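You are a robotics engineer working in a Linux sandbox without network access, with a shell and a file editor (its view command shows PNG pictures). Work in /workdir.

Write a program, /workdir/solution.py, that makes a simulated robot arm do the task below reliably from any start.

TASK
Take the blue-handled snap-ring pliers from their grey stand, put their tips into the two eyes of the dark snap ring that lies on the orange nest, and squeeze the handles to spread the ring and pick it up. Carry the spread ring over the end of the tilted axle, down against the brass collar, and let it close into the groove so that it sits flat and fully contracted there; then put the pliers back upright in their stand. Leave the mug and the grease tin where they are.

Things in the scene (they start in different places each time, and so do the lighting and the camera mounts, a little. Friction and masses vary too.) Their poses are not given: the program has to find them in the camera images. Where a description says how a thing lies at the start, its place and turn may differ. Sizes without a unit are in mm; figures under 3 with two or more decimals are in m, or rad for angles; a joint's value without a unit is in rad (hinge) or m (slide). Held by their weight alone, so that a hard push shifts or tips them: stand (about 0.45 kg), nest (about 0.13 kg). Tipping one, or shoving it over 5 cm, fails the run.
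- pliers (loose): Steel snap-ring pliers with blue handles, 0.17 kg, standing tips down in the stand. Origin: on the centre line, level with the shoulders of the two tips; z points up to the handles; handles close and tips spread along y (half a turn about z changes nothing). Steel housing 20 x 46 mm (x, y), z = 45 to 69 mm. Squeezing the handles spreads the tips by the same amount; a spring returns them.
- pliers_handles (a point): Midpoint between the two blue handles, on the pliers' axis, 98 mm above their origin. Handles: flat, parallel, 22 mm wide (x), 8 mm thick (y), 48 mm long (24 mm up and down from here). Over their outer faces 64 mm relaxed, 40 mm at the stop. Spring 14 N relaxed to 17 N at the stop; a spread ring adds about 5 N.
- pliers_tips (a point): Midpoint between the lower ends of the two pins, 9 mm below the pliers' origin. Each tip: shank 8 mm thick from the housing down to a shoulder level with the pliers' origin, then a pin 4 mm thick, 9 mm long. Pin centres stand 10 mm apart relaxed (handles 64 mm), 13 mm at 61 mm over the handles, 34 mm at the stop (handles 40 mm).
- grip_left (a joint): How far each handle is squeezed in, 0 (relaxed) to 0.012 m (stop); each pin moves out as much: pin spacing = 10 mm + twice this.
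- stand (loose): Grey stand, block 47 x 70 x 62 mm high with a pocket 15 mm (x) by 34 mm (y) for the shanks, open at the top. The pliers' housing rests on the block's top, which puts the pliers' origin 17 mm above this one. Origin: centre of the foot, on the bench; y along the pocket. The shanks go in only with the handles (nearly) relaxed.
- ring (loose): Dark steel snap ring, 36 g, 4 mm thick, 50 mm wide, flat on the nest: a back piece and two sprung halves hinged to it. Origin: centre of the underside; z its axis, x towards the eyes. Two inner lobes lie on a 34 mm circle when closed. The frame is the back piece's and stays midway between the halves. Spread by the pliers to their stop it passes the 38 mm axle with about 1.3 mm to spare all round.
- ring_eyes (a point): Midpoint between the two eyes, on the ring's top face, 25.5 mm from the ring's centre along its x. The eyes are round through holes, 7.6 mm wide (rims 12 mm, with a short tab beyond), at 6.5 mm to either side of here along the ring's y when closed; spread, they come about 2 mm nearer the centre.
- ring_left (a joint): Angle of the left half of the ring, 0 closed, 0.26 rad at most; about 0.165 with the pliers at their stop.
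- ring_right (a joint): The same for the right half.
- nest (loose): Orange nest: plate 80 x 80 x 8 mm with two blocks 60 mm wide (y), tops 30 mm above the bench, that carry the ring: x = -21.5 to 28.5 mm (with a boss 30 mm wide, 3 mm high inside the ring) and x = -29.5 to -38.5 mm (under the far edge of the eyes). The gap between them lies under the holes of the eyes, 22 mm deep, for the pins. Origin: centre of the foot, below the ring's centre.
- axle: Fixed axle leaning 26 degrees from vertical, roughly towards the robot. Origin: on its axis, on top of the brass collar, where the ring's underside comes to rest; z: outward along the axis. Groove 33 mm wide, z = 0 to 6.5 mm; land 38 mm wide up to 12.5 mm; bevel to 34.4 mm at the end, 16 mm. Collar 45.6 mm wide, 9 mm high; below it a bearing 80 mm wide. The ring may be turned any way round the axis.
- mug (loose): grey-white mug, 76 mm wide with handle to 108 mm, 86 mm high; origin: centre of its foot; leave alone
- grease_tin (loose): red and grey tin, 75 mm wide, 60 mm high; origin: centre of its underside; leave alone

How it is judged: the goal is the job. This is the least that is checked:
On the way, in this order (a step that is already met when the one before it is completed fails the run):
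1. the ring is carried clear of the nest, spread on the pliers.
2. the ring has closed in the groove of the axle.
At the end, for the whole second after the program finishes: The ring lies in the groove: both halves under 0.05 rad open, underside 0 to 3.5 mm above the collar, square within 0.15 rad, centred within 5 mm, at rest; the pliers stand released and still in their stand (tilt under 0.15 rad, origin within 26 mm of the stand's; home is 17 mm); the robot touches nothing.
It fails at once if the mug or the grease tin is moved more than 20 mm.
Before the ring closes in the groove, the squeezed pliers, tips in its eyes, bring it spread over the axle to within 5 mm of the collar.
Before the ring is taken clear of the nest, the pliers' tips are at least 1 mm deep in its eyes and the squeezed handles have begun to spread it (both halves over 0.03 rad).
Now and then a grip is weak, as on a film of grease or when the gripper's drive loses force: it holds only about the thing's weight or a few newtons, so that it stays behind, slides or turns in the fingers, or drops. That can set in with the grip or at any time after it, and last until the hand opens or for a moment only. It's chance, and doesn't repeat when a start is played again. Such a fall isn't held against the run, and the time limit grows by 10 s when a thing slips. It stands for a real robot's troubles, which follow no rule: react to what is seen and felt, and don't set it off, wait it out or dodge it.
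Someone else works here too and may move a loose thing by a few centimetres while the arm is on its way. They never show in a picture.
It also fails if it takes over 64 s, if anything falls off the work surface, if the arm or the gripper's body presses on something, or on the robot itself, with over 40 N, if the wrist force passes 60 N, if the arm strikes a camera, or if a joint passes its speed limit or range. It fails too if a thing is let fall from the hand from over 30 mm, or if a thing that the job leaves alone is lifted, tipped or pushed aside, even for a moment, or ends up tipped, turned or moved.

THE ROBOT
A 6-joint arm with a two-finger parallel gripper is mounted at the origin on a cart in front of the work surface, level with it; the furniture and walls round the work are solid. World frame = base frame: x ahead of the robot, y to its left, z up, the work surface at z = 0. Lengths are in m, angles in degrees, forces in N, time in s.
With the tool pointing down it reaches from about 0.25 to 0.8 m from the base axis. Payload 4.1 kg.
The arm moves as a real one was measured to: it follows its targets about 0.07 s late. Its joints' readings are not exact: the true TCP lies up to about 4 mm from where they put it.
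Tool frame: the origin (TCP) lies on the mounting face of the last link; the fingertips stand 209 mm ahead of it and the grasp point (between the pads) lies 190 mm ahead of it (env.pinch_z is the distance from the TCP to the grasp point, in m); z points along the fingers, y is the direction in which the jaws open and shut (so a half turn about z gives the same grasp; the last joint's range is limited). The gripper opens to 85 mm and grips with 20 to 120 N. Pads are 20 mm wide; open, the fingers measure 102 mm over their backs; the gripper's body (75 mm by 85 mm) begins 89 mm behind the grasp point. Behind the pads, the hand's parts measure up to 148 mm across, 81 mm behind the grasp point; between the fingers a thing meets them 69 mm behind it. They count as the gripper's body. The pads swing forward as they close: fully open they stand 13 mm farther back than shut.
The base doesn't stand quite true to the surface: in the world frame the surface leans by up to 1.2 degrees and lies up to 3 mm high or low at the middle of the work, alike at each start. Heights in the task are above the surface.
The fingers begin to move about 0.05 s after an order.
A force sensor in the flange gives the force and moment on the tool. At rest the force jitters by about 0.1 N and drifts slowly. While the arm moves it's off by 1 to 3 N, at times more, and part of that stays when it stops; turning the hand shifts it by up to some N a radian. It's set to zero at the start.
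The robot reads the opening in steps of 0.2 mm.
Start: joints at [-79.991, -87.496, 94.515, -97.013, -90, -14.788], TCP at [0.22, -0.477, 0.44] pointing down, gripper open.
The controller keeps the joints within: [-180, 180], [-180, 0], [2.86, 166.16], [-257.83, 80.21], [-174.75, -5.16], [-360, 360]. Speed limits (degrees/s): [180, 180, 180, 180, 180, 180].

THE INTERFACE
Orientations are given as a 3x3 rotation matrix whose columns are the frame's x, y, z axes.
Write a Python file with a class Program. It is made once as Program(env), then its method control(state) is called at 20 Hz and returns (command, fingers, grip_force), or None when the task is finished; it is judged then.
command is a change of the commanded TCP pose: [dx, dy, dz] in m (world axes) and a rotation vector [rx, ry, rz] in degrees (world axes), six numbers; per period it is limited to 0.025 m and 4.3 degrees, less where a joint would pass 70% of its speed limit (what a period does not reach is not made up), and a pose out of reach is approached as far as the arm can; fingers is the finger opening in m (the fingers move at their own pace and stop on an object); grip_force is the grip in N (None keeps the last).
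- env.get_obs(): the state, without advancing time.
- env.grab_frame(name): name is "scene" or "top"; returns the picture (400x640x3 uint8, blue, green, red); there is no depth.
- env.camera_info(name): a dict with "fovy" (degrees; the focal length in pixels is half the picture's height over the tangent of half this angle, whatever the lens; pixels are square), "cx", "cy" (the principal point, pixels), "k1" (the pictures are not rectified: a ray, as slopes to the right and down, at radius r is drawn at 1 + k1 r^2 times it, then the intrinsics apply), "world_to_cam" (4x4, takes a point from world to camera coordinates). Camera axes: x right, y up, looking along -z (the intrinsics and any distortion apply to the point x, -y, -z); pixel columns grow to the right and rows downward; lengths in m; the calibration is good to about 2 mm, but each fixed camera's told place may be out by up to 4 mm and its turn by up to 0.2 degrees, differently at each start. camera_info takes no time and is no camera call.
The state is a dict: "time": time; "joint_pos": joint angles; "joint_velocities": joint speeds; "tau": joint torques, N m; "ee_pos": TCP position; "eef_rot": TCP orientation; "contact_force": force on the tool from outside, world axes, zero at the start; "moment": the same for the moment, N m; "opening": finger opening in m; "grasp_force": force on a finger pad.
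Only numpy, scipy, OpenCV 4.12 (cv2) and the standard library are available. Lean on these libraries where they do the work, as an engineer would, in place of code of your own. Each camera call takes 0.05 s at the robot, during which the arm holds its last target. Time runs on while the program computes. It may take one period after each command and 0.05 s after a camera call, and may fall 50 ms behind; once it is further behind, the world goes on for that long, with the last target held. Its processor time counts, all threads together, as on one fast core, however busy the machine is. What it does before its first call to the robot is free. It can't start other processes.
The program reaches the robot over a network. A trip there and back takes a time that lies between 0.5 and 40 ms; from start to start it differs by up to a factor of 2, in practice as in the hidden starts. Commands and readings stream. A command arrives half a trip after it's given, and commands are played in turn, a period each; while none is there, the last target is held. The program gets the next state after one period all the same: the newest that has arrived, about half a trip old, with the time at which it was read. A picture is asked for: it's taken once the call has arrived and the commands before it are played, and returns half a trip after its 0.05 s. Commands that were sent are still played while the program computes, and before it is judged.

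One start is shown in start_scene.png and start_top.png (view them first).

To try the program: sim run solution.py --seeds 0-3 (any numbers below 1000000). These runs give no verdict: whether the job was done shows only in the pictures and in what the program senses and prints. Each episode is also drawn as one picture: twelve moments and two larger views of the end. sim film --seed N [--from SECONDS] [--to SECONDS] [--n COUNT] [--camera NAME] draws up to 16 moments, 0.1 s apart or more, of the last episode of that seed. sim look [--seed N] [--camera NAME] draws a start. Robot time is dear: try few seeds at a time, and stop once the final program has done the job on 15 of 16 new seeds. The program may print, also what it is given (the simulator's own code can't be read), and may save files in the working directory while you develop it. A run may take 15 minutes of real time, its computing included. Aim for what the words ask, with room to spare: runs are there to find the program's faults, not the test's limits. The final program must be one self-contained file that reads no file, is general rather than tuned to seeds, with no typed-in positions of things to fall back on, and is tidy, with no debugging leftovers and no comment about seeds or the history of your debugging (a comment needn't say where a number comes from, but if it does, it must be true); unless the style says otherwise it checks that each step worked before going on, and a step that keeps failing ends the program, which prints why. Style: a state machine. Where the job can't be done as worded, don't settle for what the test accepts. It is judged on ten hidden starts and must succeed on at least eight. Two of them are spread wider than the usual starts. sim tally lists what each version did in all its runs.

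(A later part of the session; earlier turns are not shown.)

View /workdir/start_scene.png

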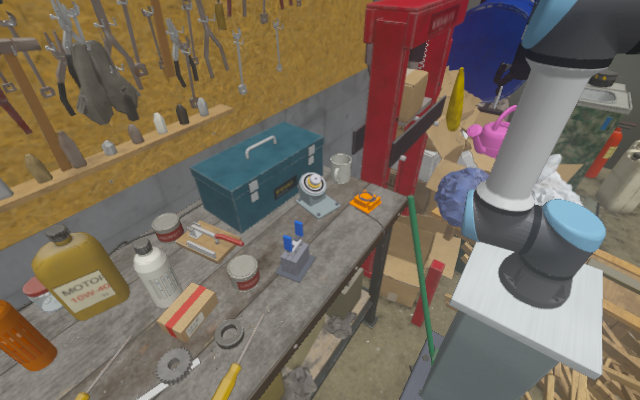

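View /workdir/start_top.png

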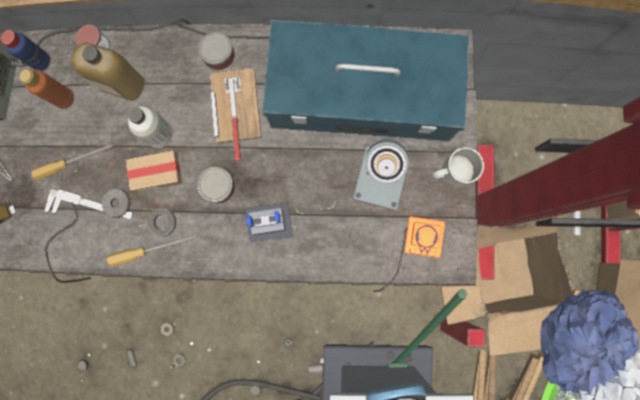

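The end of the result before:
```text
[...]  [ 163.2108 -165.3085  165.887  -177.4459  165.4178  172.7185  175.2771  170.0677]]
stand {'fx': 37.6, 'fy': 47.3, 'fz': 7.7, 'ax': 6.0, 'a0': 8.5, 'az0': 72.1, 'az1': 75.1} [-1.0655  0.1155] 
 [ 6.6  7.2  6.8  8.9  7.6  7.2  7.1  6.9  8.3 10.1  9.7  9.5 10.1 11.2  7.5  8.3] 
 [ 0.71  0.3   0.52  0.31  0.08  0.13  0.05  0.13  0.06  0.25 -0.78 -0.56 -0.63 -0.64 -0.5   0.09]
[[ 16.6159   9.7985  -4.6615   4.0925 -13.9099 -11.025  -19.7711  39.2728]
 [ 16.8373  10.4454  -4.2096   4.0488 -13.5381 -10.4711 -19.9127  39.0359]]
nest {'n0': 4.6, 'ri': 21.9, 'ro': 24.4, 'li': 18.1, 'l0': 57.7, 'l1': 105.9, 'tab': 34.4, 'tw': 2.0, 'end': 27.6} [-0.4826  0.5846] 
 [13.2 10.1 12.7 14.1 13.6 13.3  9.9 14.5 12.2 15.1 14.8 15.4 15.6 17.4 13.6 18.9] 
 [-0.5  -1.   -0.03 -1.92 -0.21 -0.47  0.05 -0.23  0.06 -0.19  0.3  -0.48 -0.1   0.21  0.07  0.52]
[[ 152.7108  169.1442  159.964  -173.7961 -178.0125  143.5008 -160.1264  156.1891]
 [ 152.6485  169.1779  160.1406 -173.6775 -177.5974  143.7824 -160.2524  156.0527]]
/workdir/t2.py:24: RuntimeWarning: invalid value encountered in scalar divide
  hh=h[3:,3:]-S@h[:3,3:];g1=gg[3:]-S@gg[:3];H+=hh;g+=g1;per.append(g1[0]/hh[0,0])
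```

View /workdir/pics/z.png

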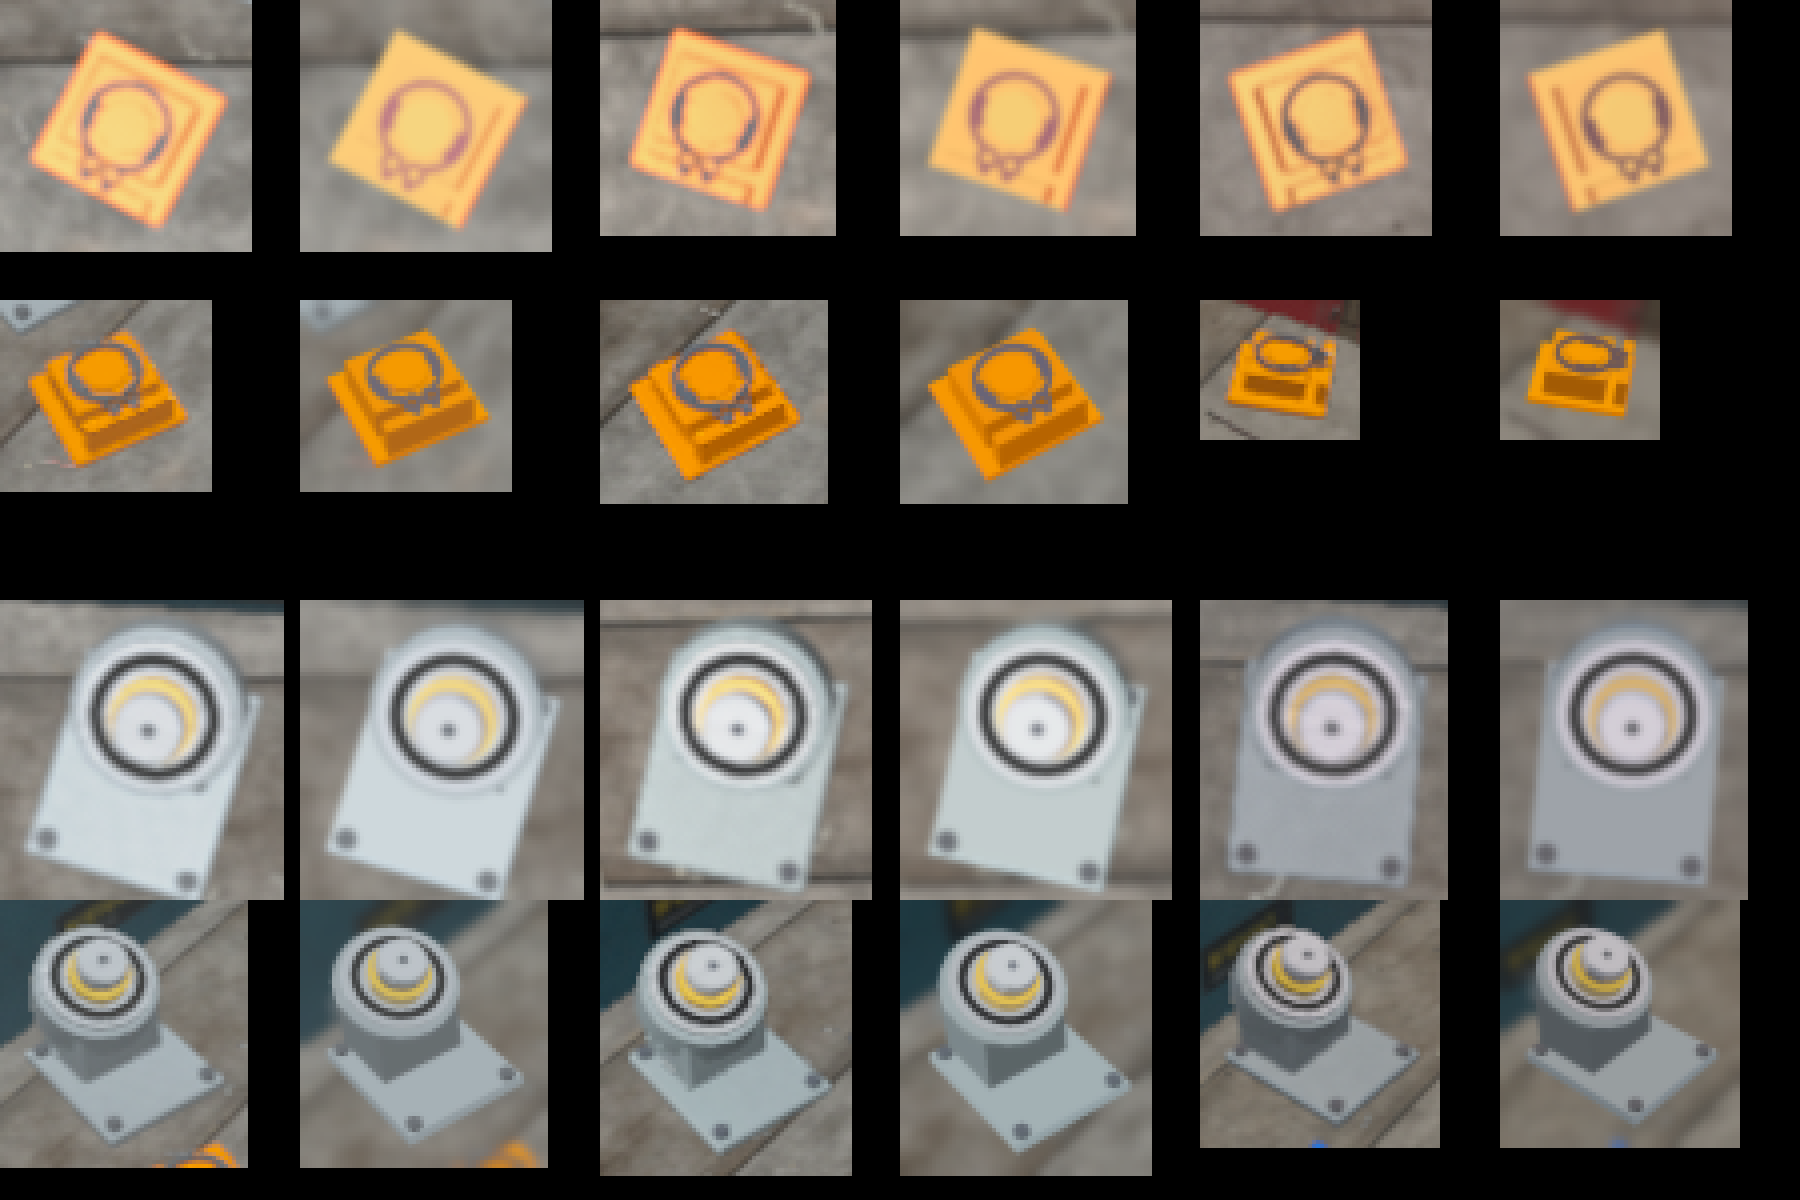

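```bash
cd /workdir; cat > exp1_tail.py <<'E'

import pickle
def swing(w): return np.sqrt(57.5**2-(w*500-5.7)**2)-57.2
class Program:
    def __init__(s, env):
        s.env=env; s.g=s.run(); s.w=.085; s.f=20; s.log=[]; s.pics=[]; s.cmd=None; s.tag=''
    def control(s, st):
        s.st=st
        s.T=np.eye(4); s.T[:3,:3]=st['eef_rot']; s.T[:3,3]=st['ee_pos']
        if s.cmd is None: s.cmd=s.T.copy()
        s.log.append((s.tag,st,s.cmd.copy(),s.w))
        try: T=next(s.g)
        except StopIteration:
            pickle.dump((s.log,s.pics),open('data/exp1.pkl','wb')); return None
        d=np.r_[T[:3,3]-s.cmd[:3,3],Rotation.from_matrix(T[:3,:3]@s.cmd[:3,:3].T).as_rotvec()/DEG]; s.cmd=T
        return d,s.w,s.f
    def move(s,T,v=.25):
        A=s.cmd; r=Rotation.from_matrix(T[:3,:3]@A[:3,:3].T).as_rotvec(); d=T[:3,3]-A[:3,3]
        n=int(max(np.linalg.norm(d)/v,np.linalg.norm(r)/.8,.5)*20)+1
        for i in range(1,n+1):
            u=.5-.5*np.cos(np.pi*i/n); B=pose(rotvec=r*u)@A; B[:3,3]=A[:3,3]+d*u; yield B
    def wait(s,n):
        for _ in range(n): yield s.cmd
    def pic(s,tag):
        yield from s.wait(8)
        s.pics.append((tag,s.st,{n:s.env.grab_frame(n) for n in('scene','top')})); s.tag=tag
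        yield s.cmd
    def run(s):
        S,N,A=np.array(POSES)
        H=lambda P:P@shift(z=96+189.7+swing(.061))@turn(Y,np.pi)
        yield from s.pic('start')
        yield from s.move(H(S@shift(z=17+70))); yield from s.pic('hover')
        yield from s.move(H(S@shift(z=17)),.1); yield from s.pic('down')
        for w in np.linspace(.085,.061,24): s.w=w; yield s.cmd
        yield from s.pic('closed')
        yield from s.move(H(S@shift(z=140)),.15); yield from s.pic('up')
        yield from s.move(H(N@shift(25.5,0,140)@turn(Y,28*DEG))); yield from s.pic('tilt')
        s.f=60
        for w in np.linspace(.061,.036,25): s.w=w; yield s.cmd
        yield from s.pic('squeezed')
        for w in np.linspace(.04,.061,21): s.w=w; yield s.cmd
        yield from s.move(H(N@shift(25.5,0,60))); yield from s.pic('nest')
        yield from s.move(H(N@shift(25.5,0,140)))
        yield from s.move(H(A@shift(23.5,0,50))); yield from s.pic('axle')
E
cat > t3.py <<'E'
from t1 import *
P=pickle.load(open('data/P.pkl','rb'));out=[]
for o in('stand','nest','axle'):
    a,b=[inv(D[2][n][0]['world_to_cam'])@P[o,n,2] for n in('top','scene')]
    a[:3,3]=(a[:3,3]+b[:3,3])/2;a[:3,:3]=pose(rotvec=np.array([-.7,.4,0])*DEG)[:3,:3]@a[:3,:3];out.append(a)
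out[0]=out[0]@turn(Z,np.pi);out[2]=out[2]@shift(z=85)@turn(Y,26*DEG)
print('POSES=',np.array(out).tolist())
E
(cat vis.py; python3 t3.py; cat exp1_tail.py) > exp1.py; time sim run exp1.py --seeds 2
cat > v.py <<'E'
from c import *
log,pics=pickle.load(open('data/exp1.pkl','rb'))
for i,(tag,st,c,w) in enumerate(log):
    if i%3==0 or tag in('down',): print(tag,'%.2f'%st['time'],np.round((st['ee_pos']-c[:3,3])*1e3,2),np.round(st['contact_force'],1),np.round(st['moment'],2),'%.1f %.1f %.1f'%(w*1e3,st['opening']*1e3,st['grasp_force']))
T=[]
for tag,st,p in pics[1:]:
  for n in('scene','top'):
    u,v=proj(D[2][n][0],st['ee_pos']+st['eef_rot'][:,2]*.21)
    T.append(cv2.resize(cv2.getRectSubPix(p[n],(96,96),(int(u)+.5,int(v)+.5)),None,fx=5,fy=5,interpolation=cv2.INTER_CUBIC))
cv2.imwrite('pics/z.png',np.vstack([np.hstack(T[i:i+4]) for i in range(0,16,4)]))
E
python3 v.py
```

View /workdir/pics/z.png

```text
seed 2: ran (17.22 s)
  peaks (forces smoothed over 0.04 s; joint_speed as a share of its limit): {'wrist_N': 11.27, 'joint_speed': 0.56}
seed 2 drawn, picture: /workdir/pics/film_9_2.png
1 run
 0.00 [0. 0. 0.] [0. 0. 0.] [-0.  0.  0.] 85.0 85.4 0.0
 0.15 [-0.01 -0.    0.  ] [-0.1  0.   0.1] [-0. -0. -0.] 85.0 85.1 0.0
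 0.30 [-0.01 -0.    0.  ] [ 0.1 -0.2  0. ] [ 0. -0.  0.] 85.0 85.1 0.0
start 0.55 [-0.01 -0.    0.  ] [-0.  -0.2  0.3] [-0.  0. -0.] 85.0 85.1 0.0
start 0.70 [-1.54 -2.82  0.33] [ 0.4 -0.3  0.2] [-0.07  0.04 -0.  ] 85.0 85.1 0.0
start 0.85 [-3.64 -6.69  0.81] [-0.3 -1.1  0.2] [-0.07  0.03 -0.  ] 85.0 85.1 0.0
start 1.00 [ -5.56 -10.32   1.31] [-0.5 -0.1  1.2] [-0.06  0.03  0.01] 85.0 85.1 0.0
start 1.15 [ -7.29 -13.59   1.76] [-0.7 -1.8  2. ] [-0.05  0.03 -0.  ] 85.0 85.1 0.0
start 1.30 [ -8.77 -16.42   2.16] [ 0.  -2.7 -0.6] [-0.05  0.01 -0.  ] 85.0 85.1 0.0
start 1.45 [ -9.95 -18.71   2.49] [-0.   0.1 -2. ] [-0.03  0.01  0.01] 85.0 85.1 0.0
start 1.60 [-10.82 -20.41   2.73] [ 0.3  1.3 -0.7] [-0.02  0.   -0.  ] 85.0 85.1 0.0
start 1.75 [-11.35 -21.44   2.88] [-0.1 -1.4 -0.5] [ 0.   -0.   -0.01] 85.0 85.1 0.0
start 1.90 [-11.53 -21.79   2.93] [-0.9 -0.7  2.8] [ 0.01 -0.02 -0.  ] 85.0 85.1 0.0
start 2.05 [-11.34 -21.43   2.89] [ 0.6 -0.6  0.4] [ 0.03 -0.02 -0.  ] 85.0 85.1 0.0
start 2.20 [-10.8  -20.34   2.77] [-0.3  2.3 -1.4] [ 0.04 -0.03 -0.  ] 85.0 85.1 0.0
start 2.35 [ -9.89 -18.58   2.53] [0.3 2.  0.2] [ 0.06 -0.04  0.  ] 85.0 85.1 0.0
start 2.50 [ -8.65 -16.2    2.2 ] [-0.1  0.6 -0.1] [ 0.06 -0.05 -0.  ] 85.0 85.1 0.0
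start 2.65 [ -7.12 -13.28   1.79] [ 0.1  1.6 -1. ] [ 0.08 -0.05 -0.  ] 85.0 85.1 0.0
start 2.80 [-5.35 -9.93  1.31] [-0.9  1.1 -1.9] [ 0.09 -0.05 -0.  ] 85.0 85.1 0.0
start 2.95 [-3.4  -6.25  0.79] [-0.2  0.5  0.4] [ 0.09 -0.05  0.  ] 85.0 85.1 0.0
start 3.10 [-1.33 -2.39  0.26] [ 0.2  1.6 -0.5] [ 0.09 -0.06 -0.  ] 85.0 85.1 0.0
start 3.25 [-0.03  0.02 -0.05] [-0.1  0.4  0.2] [ 0.03 -0.03 -0.  ] 85.0 85.1 0.0
start 3.40 [-0.    0.02 -0.01] [-0.3  0.5  0.1] [ 0.03 -0.02  0.  ] 85.0 85.1 0.0
start 3.55 [-0.    0.    0.01] [0.  0.4 0.3] [ 0.02 -0.02  0.01] 85.0 85.1 0.0
hover 3.81 [0.04 0.02 2.66] [-0.3  1.4  1.3] [ 0.02 -0.01 -0.  ] 85.0 85.1 0.0
hover 3.96 [0.12 0.09 8.13] [0.5 1.3 1. ] [ 0.01 -0.02 -0.  ] 85.0 85.1 0.0
hover 4.11 [ 0.12  0.12 10.05] [-0.5  1.   0.7] [ 0.01 -0.01 -0.01] 85.0 85.1 0.0
hover 4.26 [0.05 0.09 7.53] [ 1.4  0.9 -0. ] [ 0.02 -0.01  0.  ] 85.0 85.1 0.0
hover 4.41 [-0.05  0.02  1.76] [-0.6  1.  -0.4] [ 0.01 -0.01 -0.  ] 85.0 85.1 0.0
hover 4.56 [-0.01 -0.   -0.09] [-0.   1.3  0.6] [ 0.01 -0.02 -0.  ] 85.0 85.1 0.0
hover 4.71 [-0.   -0.   -0.01] [-0.1  1.3  0.7] [ 0.02 -0.01 -0.  ] 85.0 85.1 0.0
down 4.96 [-0.   -0.01  0.  ] [-0.   1.3  0.2] [ 0.01 -0.01  0.  ] 85.0 85.1 0.0
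down 5.01 [-0.  0.  0.] [0.2 1.  0.5] [ 0.01 -0.01 -0.  ] 85.0 85.1 0.0
down 5.06 [-0.  0.  0.] [0.1 1.5 0.5] [ 0.01 -0.02  0.  ] 84.0 85.1 0.0
down 5.11 [-0.  0.  0.] [0.2 1.1 0.4] [ 0.01 -0.01  0.01] 82.9 84.0 0.0
down 5.16 [-0.   -0.01  0.  ] [-0.3  1.4  0.7] [ 0.02 -0.02 -0.  ] 81.9 82.9 0.0
down 5.21 [-0.01  0.    0.01] [-0.   1.1  0.9] [ 0.01 -0.01  0.  ] 80.8 81.8 0.0
down 5.26 [-0.  0.  0.] [0.2 1.3 0.4] [ 0.01 -0.02 -0.  ] 79.8 80.9 0.0
down 5.31 [-0.  0.  0.] [0.1 1.6 0.6] [ 0.   -0.01 -0.  ] 78.7 79.8 0.0
down 5.36 [-0.   -0.01  0.01] [0.2 1.2 0.6] [ 0.01 -0.02 -0.01] 77.7 78.7 0.0
down 5.41 [-0.  0.  0.] [0.2 1.5 0.7] [ 0.01 -0.01 -0.01] 76.7 77.6 0.0
down 5.46 [-0.  0.  0.] [0.3 1.5 0.4] [ 0.01 -0.02 -0.  ] 75.6 76.7 0.0
down 5.51 [-0.  0.  0.] [-0.1  1.2  0.7] [ 0.01 -0.01 -0.01] 74.6 75.7 0.0
down 5.56 [-0.   -0.    0.01] [0.  1.4 0.8] [ 0.02 -0.02  0.  ] 73.5 74.6 0.0
down 5.61 [-0.  0.  0.] [0.2 1.1 0.4] [ 0.02 -0.01  0.  ] 72.5 73.5 0.0
down 5.66 [-0. -0.  0.] [0.2 1.3 0.7] [ 0.   -0.02  0.  ] 71.4 72.6 0.0
down 5.71 [-0.  0.  0.] [0.2 1.2 0.9] [ 0.01 -0.02 -0.01] 70.4 71.5 0.0
down 5.76 [ 0.01 -0.05  0.03] [0.  0.3 1.4] [-0.33  0.03 -0.01] 69.3 70.4 0.5
down 5.81 [ 0.02 -0.07  0.07] [-0.1  0.   1.6] [-0.39  0.02  0.01] 68.3 69.3 0.6
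down 5.86 [ 0.02 -0.08  0.07] [-0.3 -0.4  1.6] [-0.39  0.01  0.  ] 67.3 68.4 0.6
down 5.91 [ 0.02 -0.08  0.07] [0.1 0.1 1.6] [-0.4   0.01  0.01] 66.2 67.3 0.6
down 5.96 [ 0.02 -0.09  0.07] [-0.3 -0.1  1.5] [-0.39  0.02 -0.  ] 65.2 66.2 0.6
down 6.01 [ 0.02 -0.09  0.07] [-0.3 -0.2  1.6] [-0.4   0.02  0.01] 64.1 65.2 0.6
down 6.06 [ 0.02 -0.09  0.07] [-0.2 -0.6  1.6] [-0.39  0.02 -0.  ] 63.1 64.3 0.7
down 6.11 [ 0.03 -0.11  0.25] [-2.  -0.1  5.3] [-0.52  0.64 -0.04] 62.0 63.4 10.2
down 6.16 [ 0.02 -0.09  0.45] [-3.4  0.2  8.8] [-0.55  1.08 -0.05] 61.0 62.3 14.1
down 6.21 [ 0.03 -0.09  0.62] [-3.8 -0.1 11. ] [-0.57  1.25 -0.05] 61.0 61.4 14.2
down 6.26 [ 0.02 -0.09  0.63] [-3.1 -0.3 10.8] [-0.59  1.15 -0.04] 61.0 61.4 14.2
down 6.31 [ 0.02 -0.1   0.63] [-3.7  0.2 10.4] [-0.58  1.14 -0.05] 61.0 61.4 14.2
down 6.36 [ 0.02 -0.09  0.64] [-3.5 -0.3 10.3] [-0.59  1.14 -0.04] 61.0 61.4 14.2
down 6.41 [ 0.02 -0.1   0.64] [-3.5 -0.3 10.3] [-0.59  1.13 -0.05] 61.0 61.4 14.2
down 6.46 [ 0.02 -0.09  0.64] [-3.7 -0.2 10.6] [-0.58  1.13 -0.04] 61.0 61.4 14.2
down 6.51 [ 0.02 -0.09  0.64] [-3.6  0.  10.7] [-0.59  1.14 -0.04] 61.0 61.4 14.2
down 6.56 [ 0.02 -0.09  0.64] [-3.4 -0.1 10.5] [-0.59  1.13 -0.04] 61.0 61.4 14.2
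closed 6.71 [ 0.02 -0.09  0.64] [-3.3 -0.3 10.5] [-0.59  1.13 -0.04] 61.0 61.4 14.2
closed 6.86 [-0.15 -0.05 -5.79] [ 0.4  1.3 -2.5] [ 0.02 -0.   -0.01] 61.0 61.2 14.2
closed 7.01 [ -0.09  -0.16 -12.16] [ 0.8  1.  -2.7] [ 0.02 -0.02 -0.  ] 61.0 61.2 14.2
closed 7.16 [ -0.03  -0.19 -14.71] [ 1.   0.7 -1. ] [ 0.03 -0.02 -0.01] 61.0 61.2 14.2
closed 7.31 [ -0.    -0.16 -12.86] [ 0.   0.9 -0.8] [ 0.03 -0.01  0.01] 61.0 61.2 14.2
closed 7.46 [-0.01 -0.09 -7.21] [ 0.3  0.7 -0.9] [ 0.02 -0.03 -0.01] 61.0 61.2 14.2
closed 7.61 [-0.  -0.  -0.4] [ 0.5  1.  -0.2] [ 0.02 -0.03 -0.01] 61.0 61.2 14.2
closed 7.76 [-0.01 -0.   -0.08] [-0.3  0.7 -2.2] [ 0.02 -0.02 -0.  ] 61.0 61.2 14.2
closed 7.91 [-0.01 -0.   -0.13] [-0.   1.3 -2.1] [ 0.02 -0.02  0.  ] 61.0 61.2 14.2
up 8.17 [ 0.42 -0.78 -0.06] [ 0.3  0.3 -2.1] [-0.02 -0.05 -0.  ] 61.0 61.2 14.2
up 8.32 [ 3.79 -6.99  0.54] [ 0.6 -0.1 -1.4] [-0.12 -0.07  0.01] 61.0 61.2 14.2
up 8.47 [  7.04 -12.9    1.17] [ 2.1 -1.7 -1.3] [-0.09  0.01 -0.  ] 61.0 61.2 14.2
up 8.62 [  9.59 -17.48   1.69] [-0.2 -0.7 -3.6] [-0.03  0.13 -0.01] 61.0 61.2 14.2
up 8.77 [ 11.19 -20.37   2.02] [ 0.3  0.2 -2.4] [ 0.08  0.29 -0.01] 61.0 61.2 14.2
up 8.92 [ 11.69 -21.3    2.13] [-0.7  0.9 -1.9] [ 0.16  0.46 -0.01] 61.0 61.2 14.2
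up 9.07 [ 11.06 -20.15   2.05] [ 0.4 -0.6 -1.5] [ 0.26  0.63 -0.01] 61.0 61.2 14.2
up 9.22 [  9.28 -17.04   1.67] [ 1.   1.2 -3.8] [0.35 0.78 0.  ] 61.0 61.2 14.2
up 9.37 [  6.61 -12.23   1.12] [-0.2  1.9 -1.2] [0.43 0.9  0.01] 61.0 61.2 14.2
up 9.52 [ 3.3  -6.21  0.44] [-1.   0.4 -1.8] [0.49 0.97 0.03] 61.0 61.2 14.2
up 9.67 [ 0.11 -0.35 -0.17] [-0.1  1.5 -1.1] [0.45 0.99 0.01] 61.0 61.2 14.2
up 9.82 [-0.06  0.06 -0.2 ] [-0.3  0.7 -1.6] [ 0.37  0.94 -0.02] 61.0 61.2 14.2
up 9.97 [-0.02  0.01 -0.17] [-0.2  0.5 -1.1] [ 0.37  0.94 -0.03] 61.0 61.2 14.2
tilt 10.22 [-0.02  0.01 -0.17] [-0.2  0.7 -1.1] [ 0.37  0.94 -0.03] 61.0 61.2 14.2
tilt 10.37 [-0.02  0.   -0.18] [-0.2  0.7 -1. ] [ 0.37  0.94 -0.03] 57.9 59.2 14.5
tilt 10.52 [-0.02  0.01 -0.17] [ 0.   0.5 -1.5] [ 0.37  0.94 -0.03] 54.8 56.1 14.8
tilt 10.67 [-0.02  0.01 -0.17] [ 0.   0.6 -1.4] [ 0.38  0.94 -0.02] 51.6 53.0 15.2
tilt 10.82 [-0.02  0.01 -0.17] [ 0.2  0.4 -1.3] [ 0.37  0.93 -0.02] 48.5 49.8 15.6
tilt 10.97 [-0.02  0.   -0.18] [-0.3  0.7 -1.3] [ 0.37  0.94 -0.03] 45.4 46.7 16.0
tilt 11.12 [-0.02  0.01 -0.18] [-0.2  0.5 -1.3] [ 0.38  0.94 -0.03] 42.2 43.6 16.4
tilt 11.27 [-0.02  0.01 -0.18] [ 0.1  0.2 -1.2] [ 0.37  0.94 -0.02] 39.1 40.5 16.8
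tilt 11.42 [-0.02  0.01 -0.18] [ 0.2  0.6 -1.3] [ 0.37  0.95 -0.03] 36.0 37.6 29.6
tilt 11.57 [-0.02  0.01 -0.17] [-0.3  0.2 -1.4] [ 0.38  0.92 -0.03] 36.0 36.7 40.0
tilt 11.72 [-0.02  0.01 -0.17] [ 0.1  0.4 -1.1] [ 0.37  0.94 -0.02] 36.0 36.7 40.0
squeezed 11.97 [-0.02  0.01 -0.18] [-0.2  0.4 -1.2] [ 0.37  0.94 -0.03] 36.0 36.7 40.0
squeezed 12.12 [-0.02  0.01 -0.17] [ 0.1  0.5 -1.2] [ 0.37  0.94 -0.02] 42.1 41.1 16.7
squeezed 12.27 [-0.02  0.   -0.17] [ 0.2  0.4 -0.9] [ 0.37  0.93 -0.03] 45.2 44.2 16.3
squeezed 12.42 [-0.02  0.01 -0.17] [ 0.1  0.4 -1.2] [ 0.37  0.94 -0.02] 48.4 47.4 15.9
squeezed 12.57 [-0.02  0.01 -0.17] [ 0.2  0.2 -1.5] [ 0.37  0.95 -0.03] 51.5 50.5 15.5
squeezed 12.72 [-0.02  0.01 -0.17] [-0.2  0.5 -1.1] [ 0.37  0.94 -0.02] 54.7 53.8 15.1
squeezed 12.87 [-0.02  0.   -0.16] [-0.2  0.6 -0.8] [ 0.37  0.94 -0.03] 57.9 56.8 14.8
squeezed 13.02 [-0.02  0.01 -0.17] [-0.1  0.1 -1.2] [ 0.37  0.94 -0.03] 61.0 59.9 14.4
squeezed 13.17 [-9.48  3.63  3.47] [-1.2  1.6  0.5] [ 0.4   1.02 -0.03] 61.0 61.0 14.2
squeezed 13.32 [-18.15   7.01   6.86] [ 0.   2.7 -0.8] [ 0.31  0.76 -0.02] 61.0 61.0 14.2
squeezed 13.47 [-17.49   6.71   6.6 ] [ 0.9  0.8 -0.6] [ 0.13  0.29 -0.02] 61.0 61.0 14.2
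squeezed 13.62 [-7.99  2.9   2.84] [ 1.7 -1.1 -0.8] [-0.03 -0.12 -0.01] 61.0 61.0 14.2
squeezed 13.77 [ 0.18 -0.23 -0.37] [ 0.3  0.8 -2. ] [ 0.01 -0.05  0.  ] 61.0 61.0 14.2
squeezed 13.92 [ 0.05 -0.05 -0.2 ] [ 0.3  0.9 -1.4] [ 0.04 -0.02  0.  ] 61.0 61.0 14.2
squeezed 14.07 [-0.01 -0.01 -0.15] [ 0.3  0.7 -1.4] [ 0.02 -0.01  0.  ] 61.0 61.0 14.2
nest 14.32 [-0.09 -0.08 -5.06] [ 0.5  1.3 -3.7] [ 0.02 -0.01 -0.  ] 61.0 61.0 14.2
nest 14.47 [ -0.07  -0.15 -13.9 ] [-0.5  0.2 -2.6] [ 0.03 -0.02  0.  ] 61.0 61.0 14.2
nest 14.62 [ -0.    -0.11 -13.02] [-0.6  1.3 -0.6] [ 0.03 -0.02 -0.  ] 61.0 61.0 14.2
nest 14.78 [-0.01 -0.02 -3.24] [-0.5  1.2  0.7] [ 0.03 -0.01 -0.01] 61.0 61.0 14.2
nest 14.93 [0.94 9.73 4.2 ] [-2.4  3.7 -0.4] [ 0.36  0.09 -0.01] 61.0 61.0 14.2
nest 15.07 [ 1.84 17.98  7.37] [-0.   0.9 -0.5] [ 0.23  0.31 -0.  ] 61.0 61.0 14.2
nest 15.22 [ 1.58 15.62  6.25] [ 0.7  1.1 -1.2] [ 0.04  0.62 -0.06] 61.0 61.0 14.2
nest 15.38 [0.32 4.07 1.25] [-1.1  0.6 -1. ] [-0.08  0.85 -0.16] 61.0 61.0 14.2
nest 15.53 [-0.01 -0.1  -0.24] [-0.7  1.2 -0.8] [ 0.21  0.89 -0.04] 61.0 61.0 14.2
nest 15.68 [-0.01 -0.02 -0.18] [-0.5  1.7 -0.8] [ 0.22  0.9  -0.03] 61.0 61.0 14.2
axle 15.93 [-0.02  0.   -0.17] [-0.7  1.  -0.7] [ 0.23  0.9  -0.04] 61.0 61.0 14.2

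real	0m27.085s
user	0m0.028s
sys	0m0.004s
```

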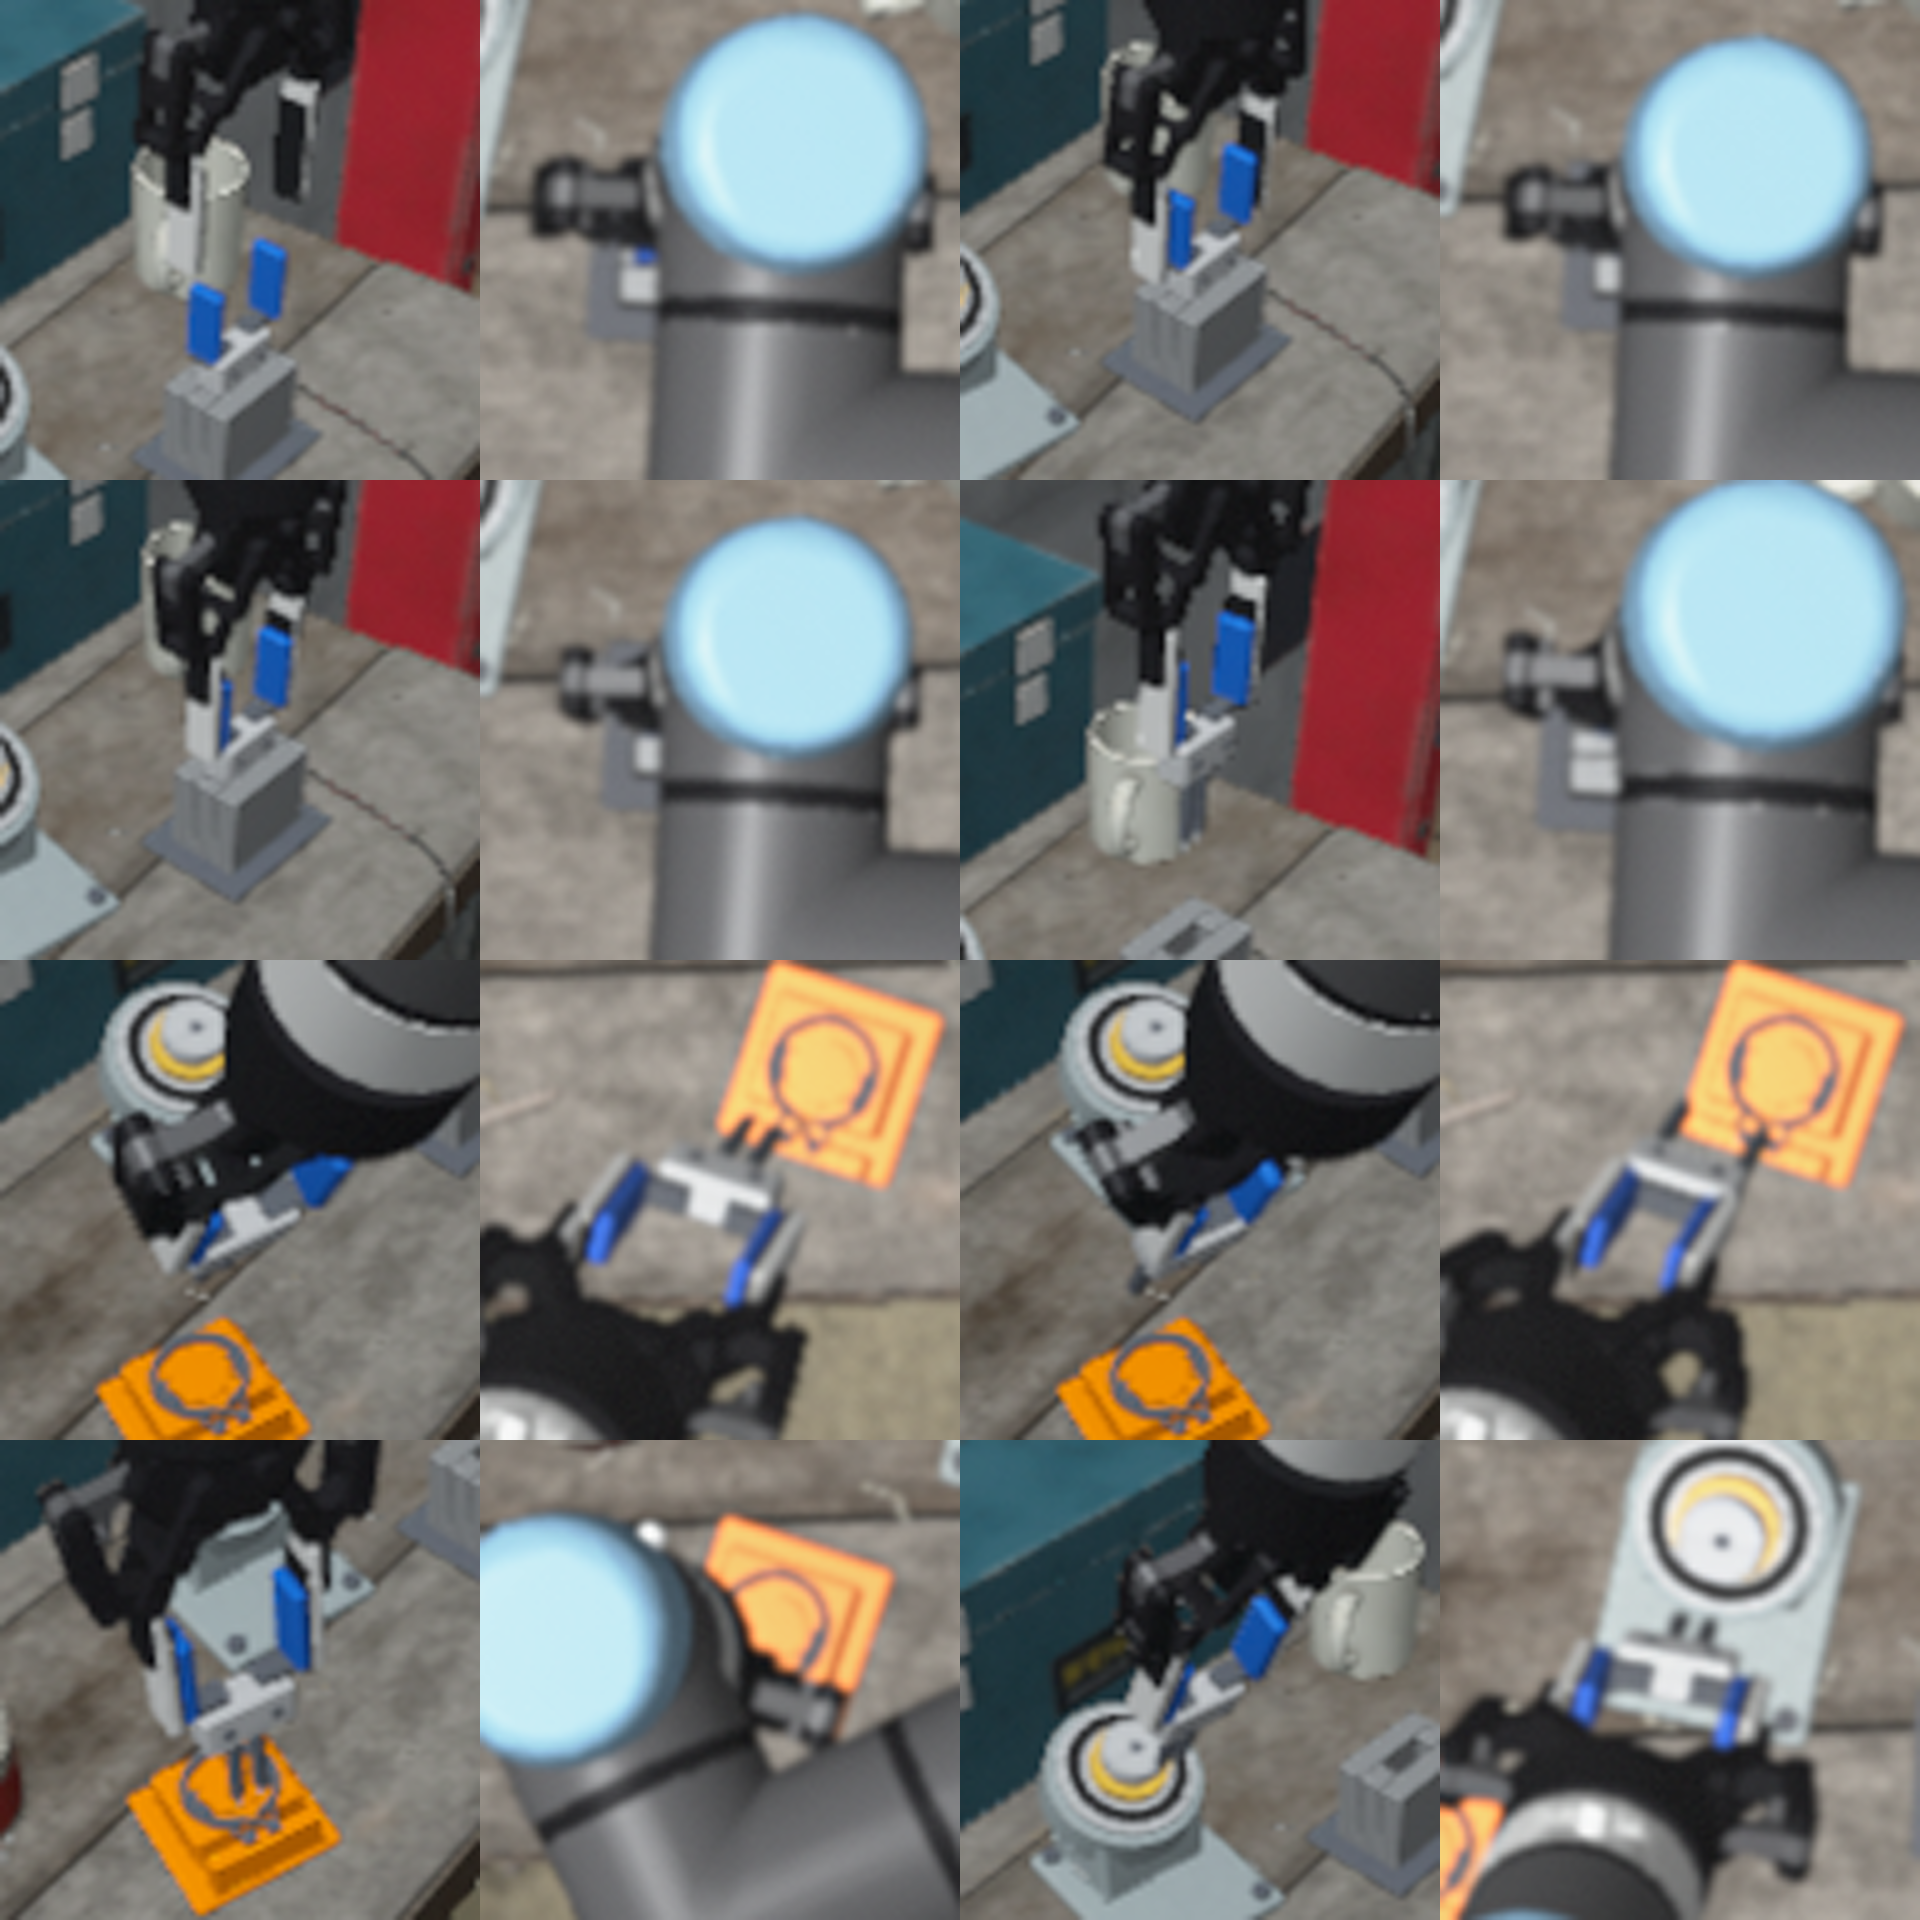

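```bash
cd /workdir; cat > t4.py <<'E'
from t1 import *
log,pics=pickle.load(open('data/exp1.pkl','rb'))
def swing(w): return np.sqrt(57.5**2-(w/2-5.7)**2)-57.2
SIDE=np.array([[0,0,1,0],[1,0,0,0],[0,1,0,0],[0,0,0,1.]])
def fingers(w):
    h=w/2;P=[]
    for f in(np.eye(4),turn(Z,np.pi)):
        P+=[box('pad',15,(-11,11),(h,h+1.3),(-19,19),f),box('fin',15,(-11,11),(h+1.3,h+7.5),(-19,19),f),box('link',15,(-7,7),(h+7.5,h+11),(8,30),f),
        Prism('k',16,[(h,28),(h+14,24),(h+31,44),(72,95),(8,95)],-18,18,f@SIDE)]
    return P+[disc('b',17,42,(75,200),sides=8)]
T=[]
for tag,st,p in pics[1:]:
  for n in('scene','top'):
    if n=='top' and tag not in('tilt','squeezed','axle'):continue
    u,v=proj(D[2][n][0],st['ee_pos']+st['eef_rot'][:,2]*.19).astype(int)
    im=cv2.resize(p[n][v-40:v+40,u-40:u+40],None,fx=7,fy=7,interpolation=cv2.INTER_CUBIC);im=(255*(im/255)**.7).astype(np.uint8)
    H=np.eye(4);H[:3,:3]=st['eef_rot'];H[:3,3]=st['ee_pos'];w=max(40,st['opening']*1e3);H=H@shift(z=189.7+swing(w))@turn(Y,np.pi)
    eye=apply(inv(H),inv(D[2][n][0]['world_to_cam'])[:3,3])
    for q in fingers(w):
        px=(proj(D[2][n][0],apply(H,q.points))-[u-40,v-40]+.5)*7
        for f,a,nn in zip(q.faces,q.anchors,q.normals):
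            if (eye-a)@nn>0:cv2.polylines(im,[px[f].astype(np.int32)],True,(0,255,0) if q.layer==15 else (0,255,255))
    T.append(im)
T.append(T[0]*0)
cv2.imwrite('pics/z.png',np.vstack([np.hstack(T[i:i+4]) for i in range(0,12,4)]))
for n in('scene','top'):print([p[n][300:,:150].mean().round(1) for _,_,p in pics])
E
python3 t4.py
```

View /workdir/pics/z.png

```text
[np.float64(114.5), np.float64(113.3), np.float64(111.7), np.float64(111.7), np.float64(113.3), np.float64(108.5), np.float64(108.4), np.float64(109.3), np.float64(109.0)]
[np.float64(126.0), np.float64(126.1), np.float64(125.8), np.float64(125.7), np.float64(126.4), np.float64(133.4), np.float64(133.4), np.float64(124.6), np.float64(130.0)]
```

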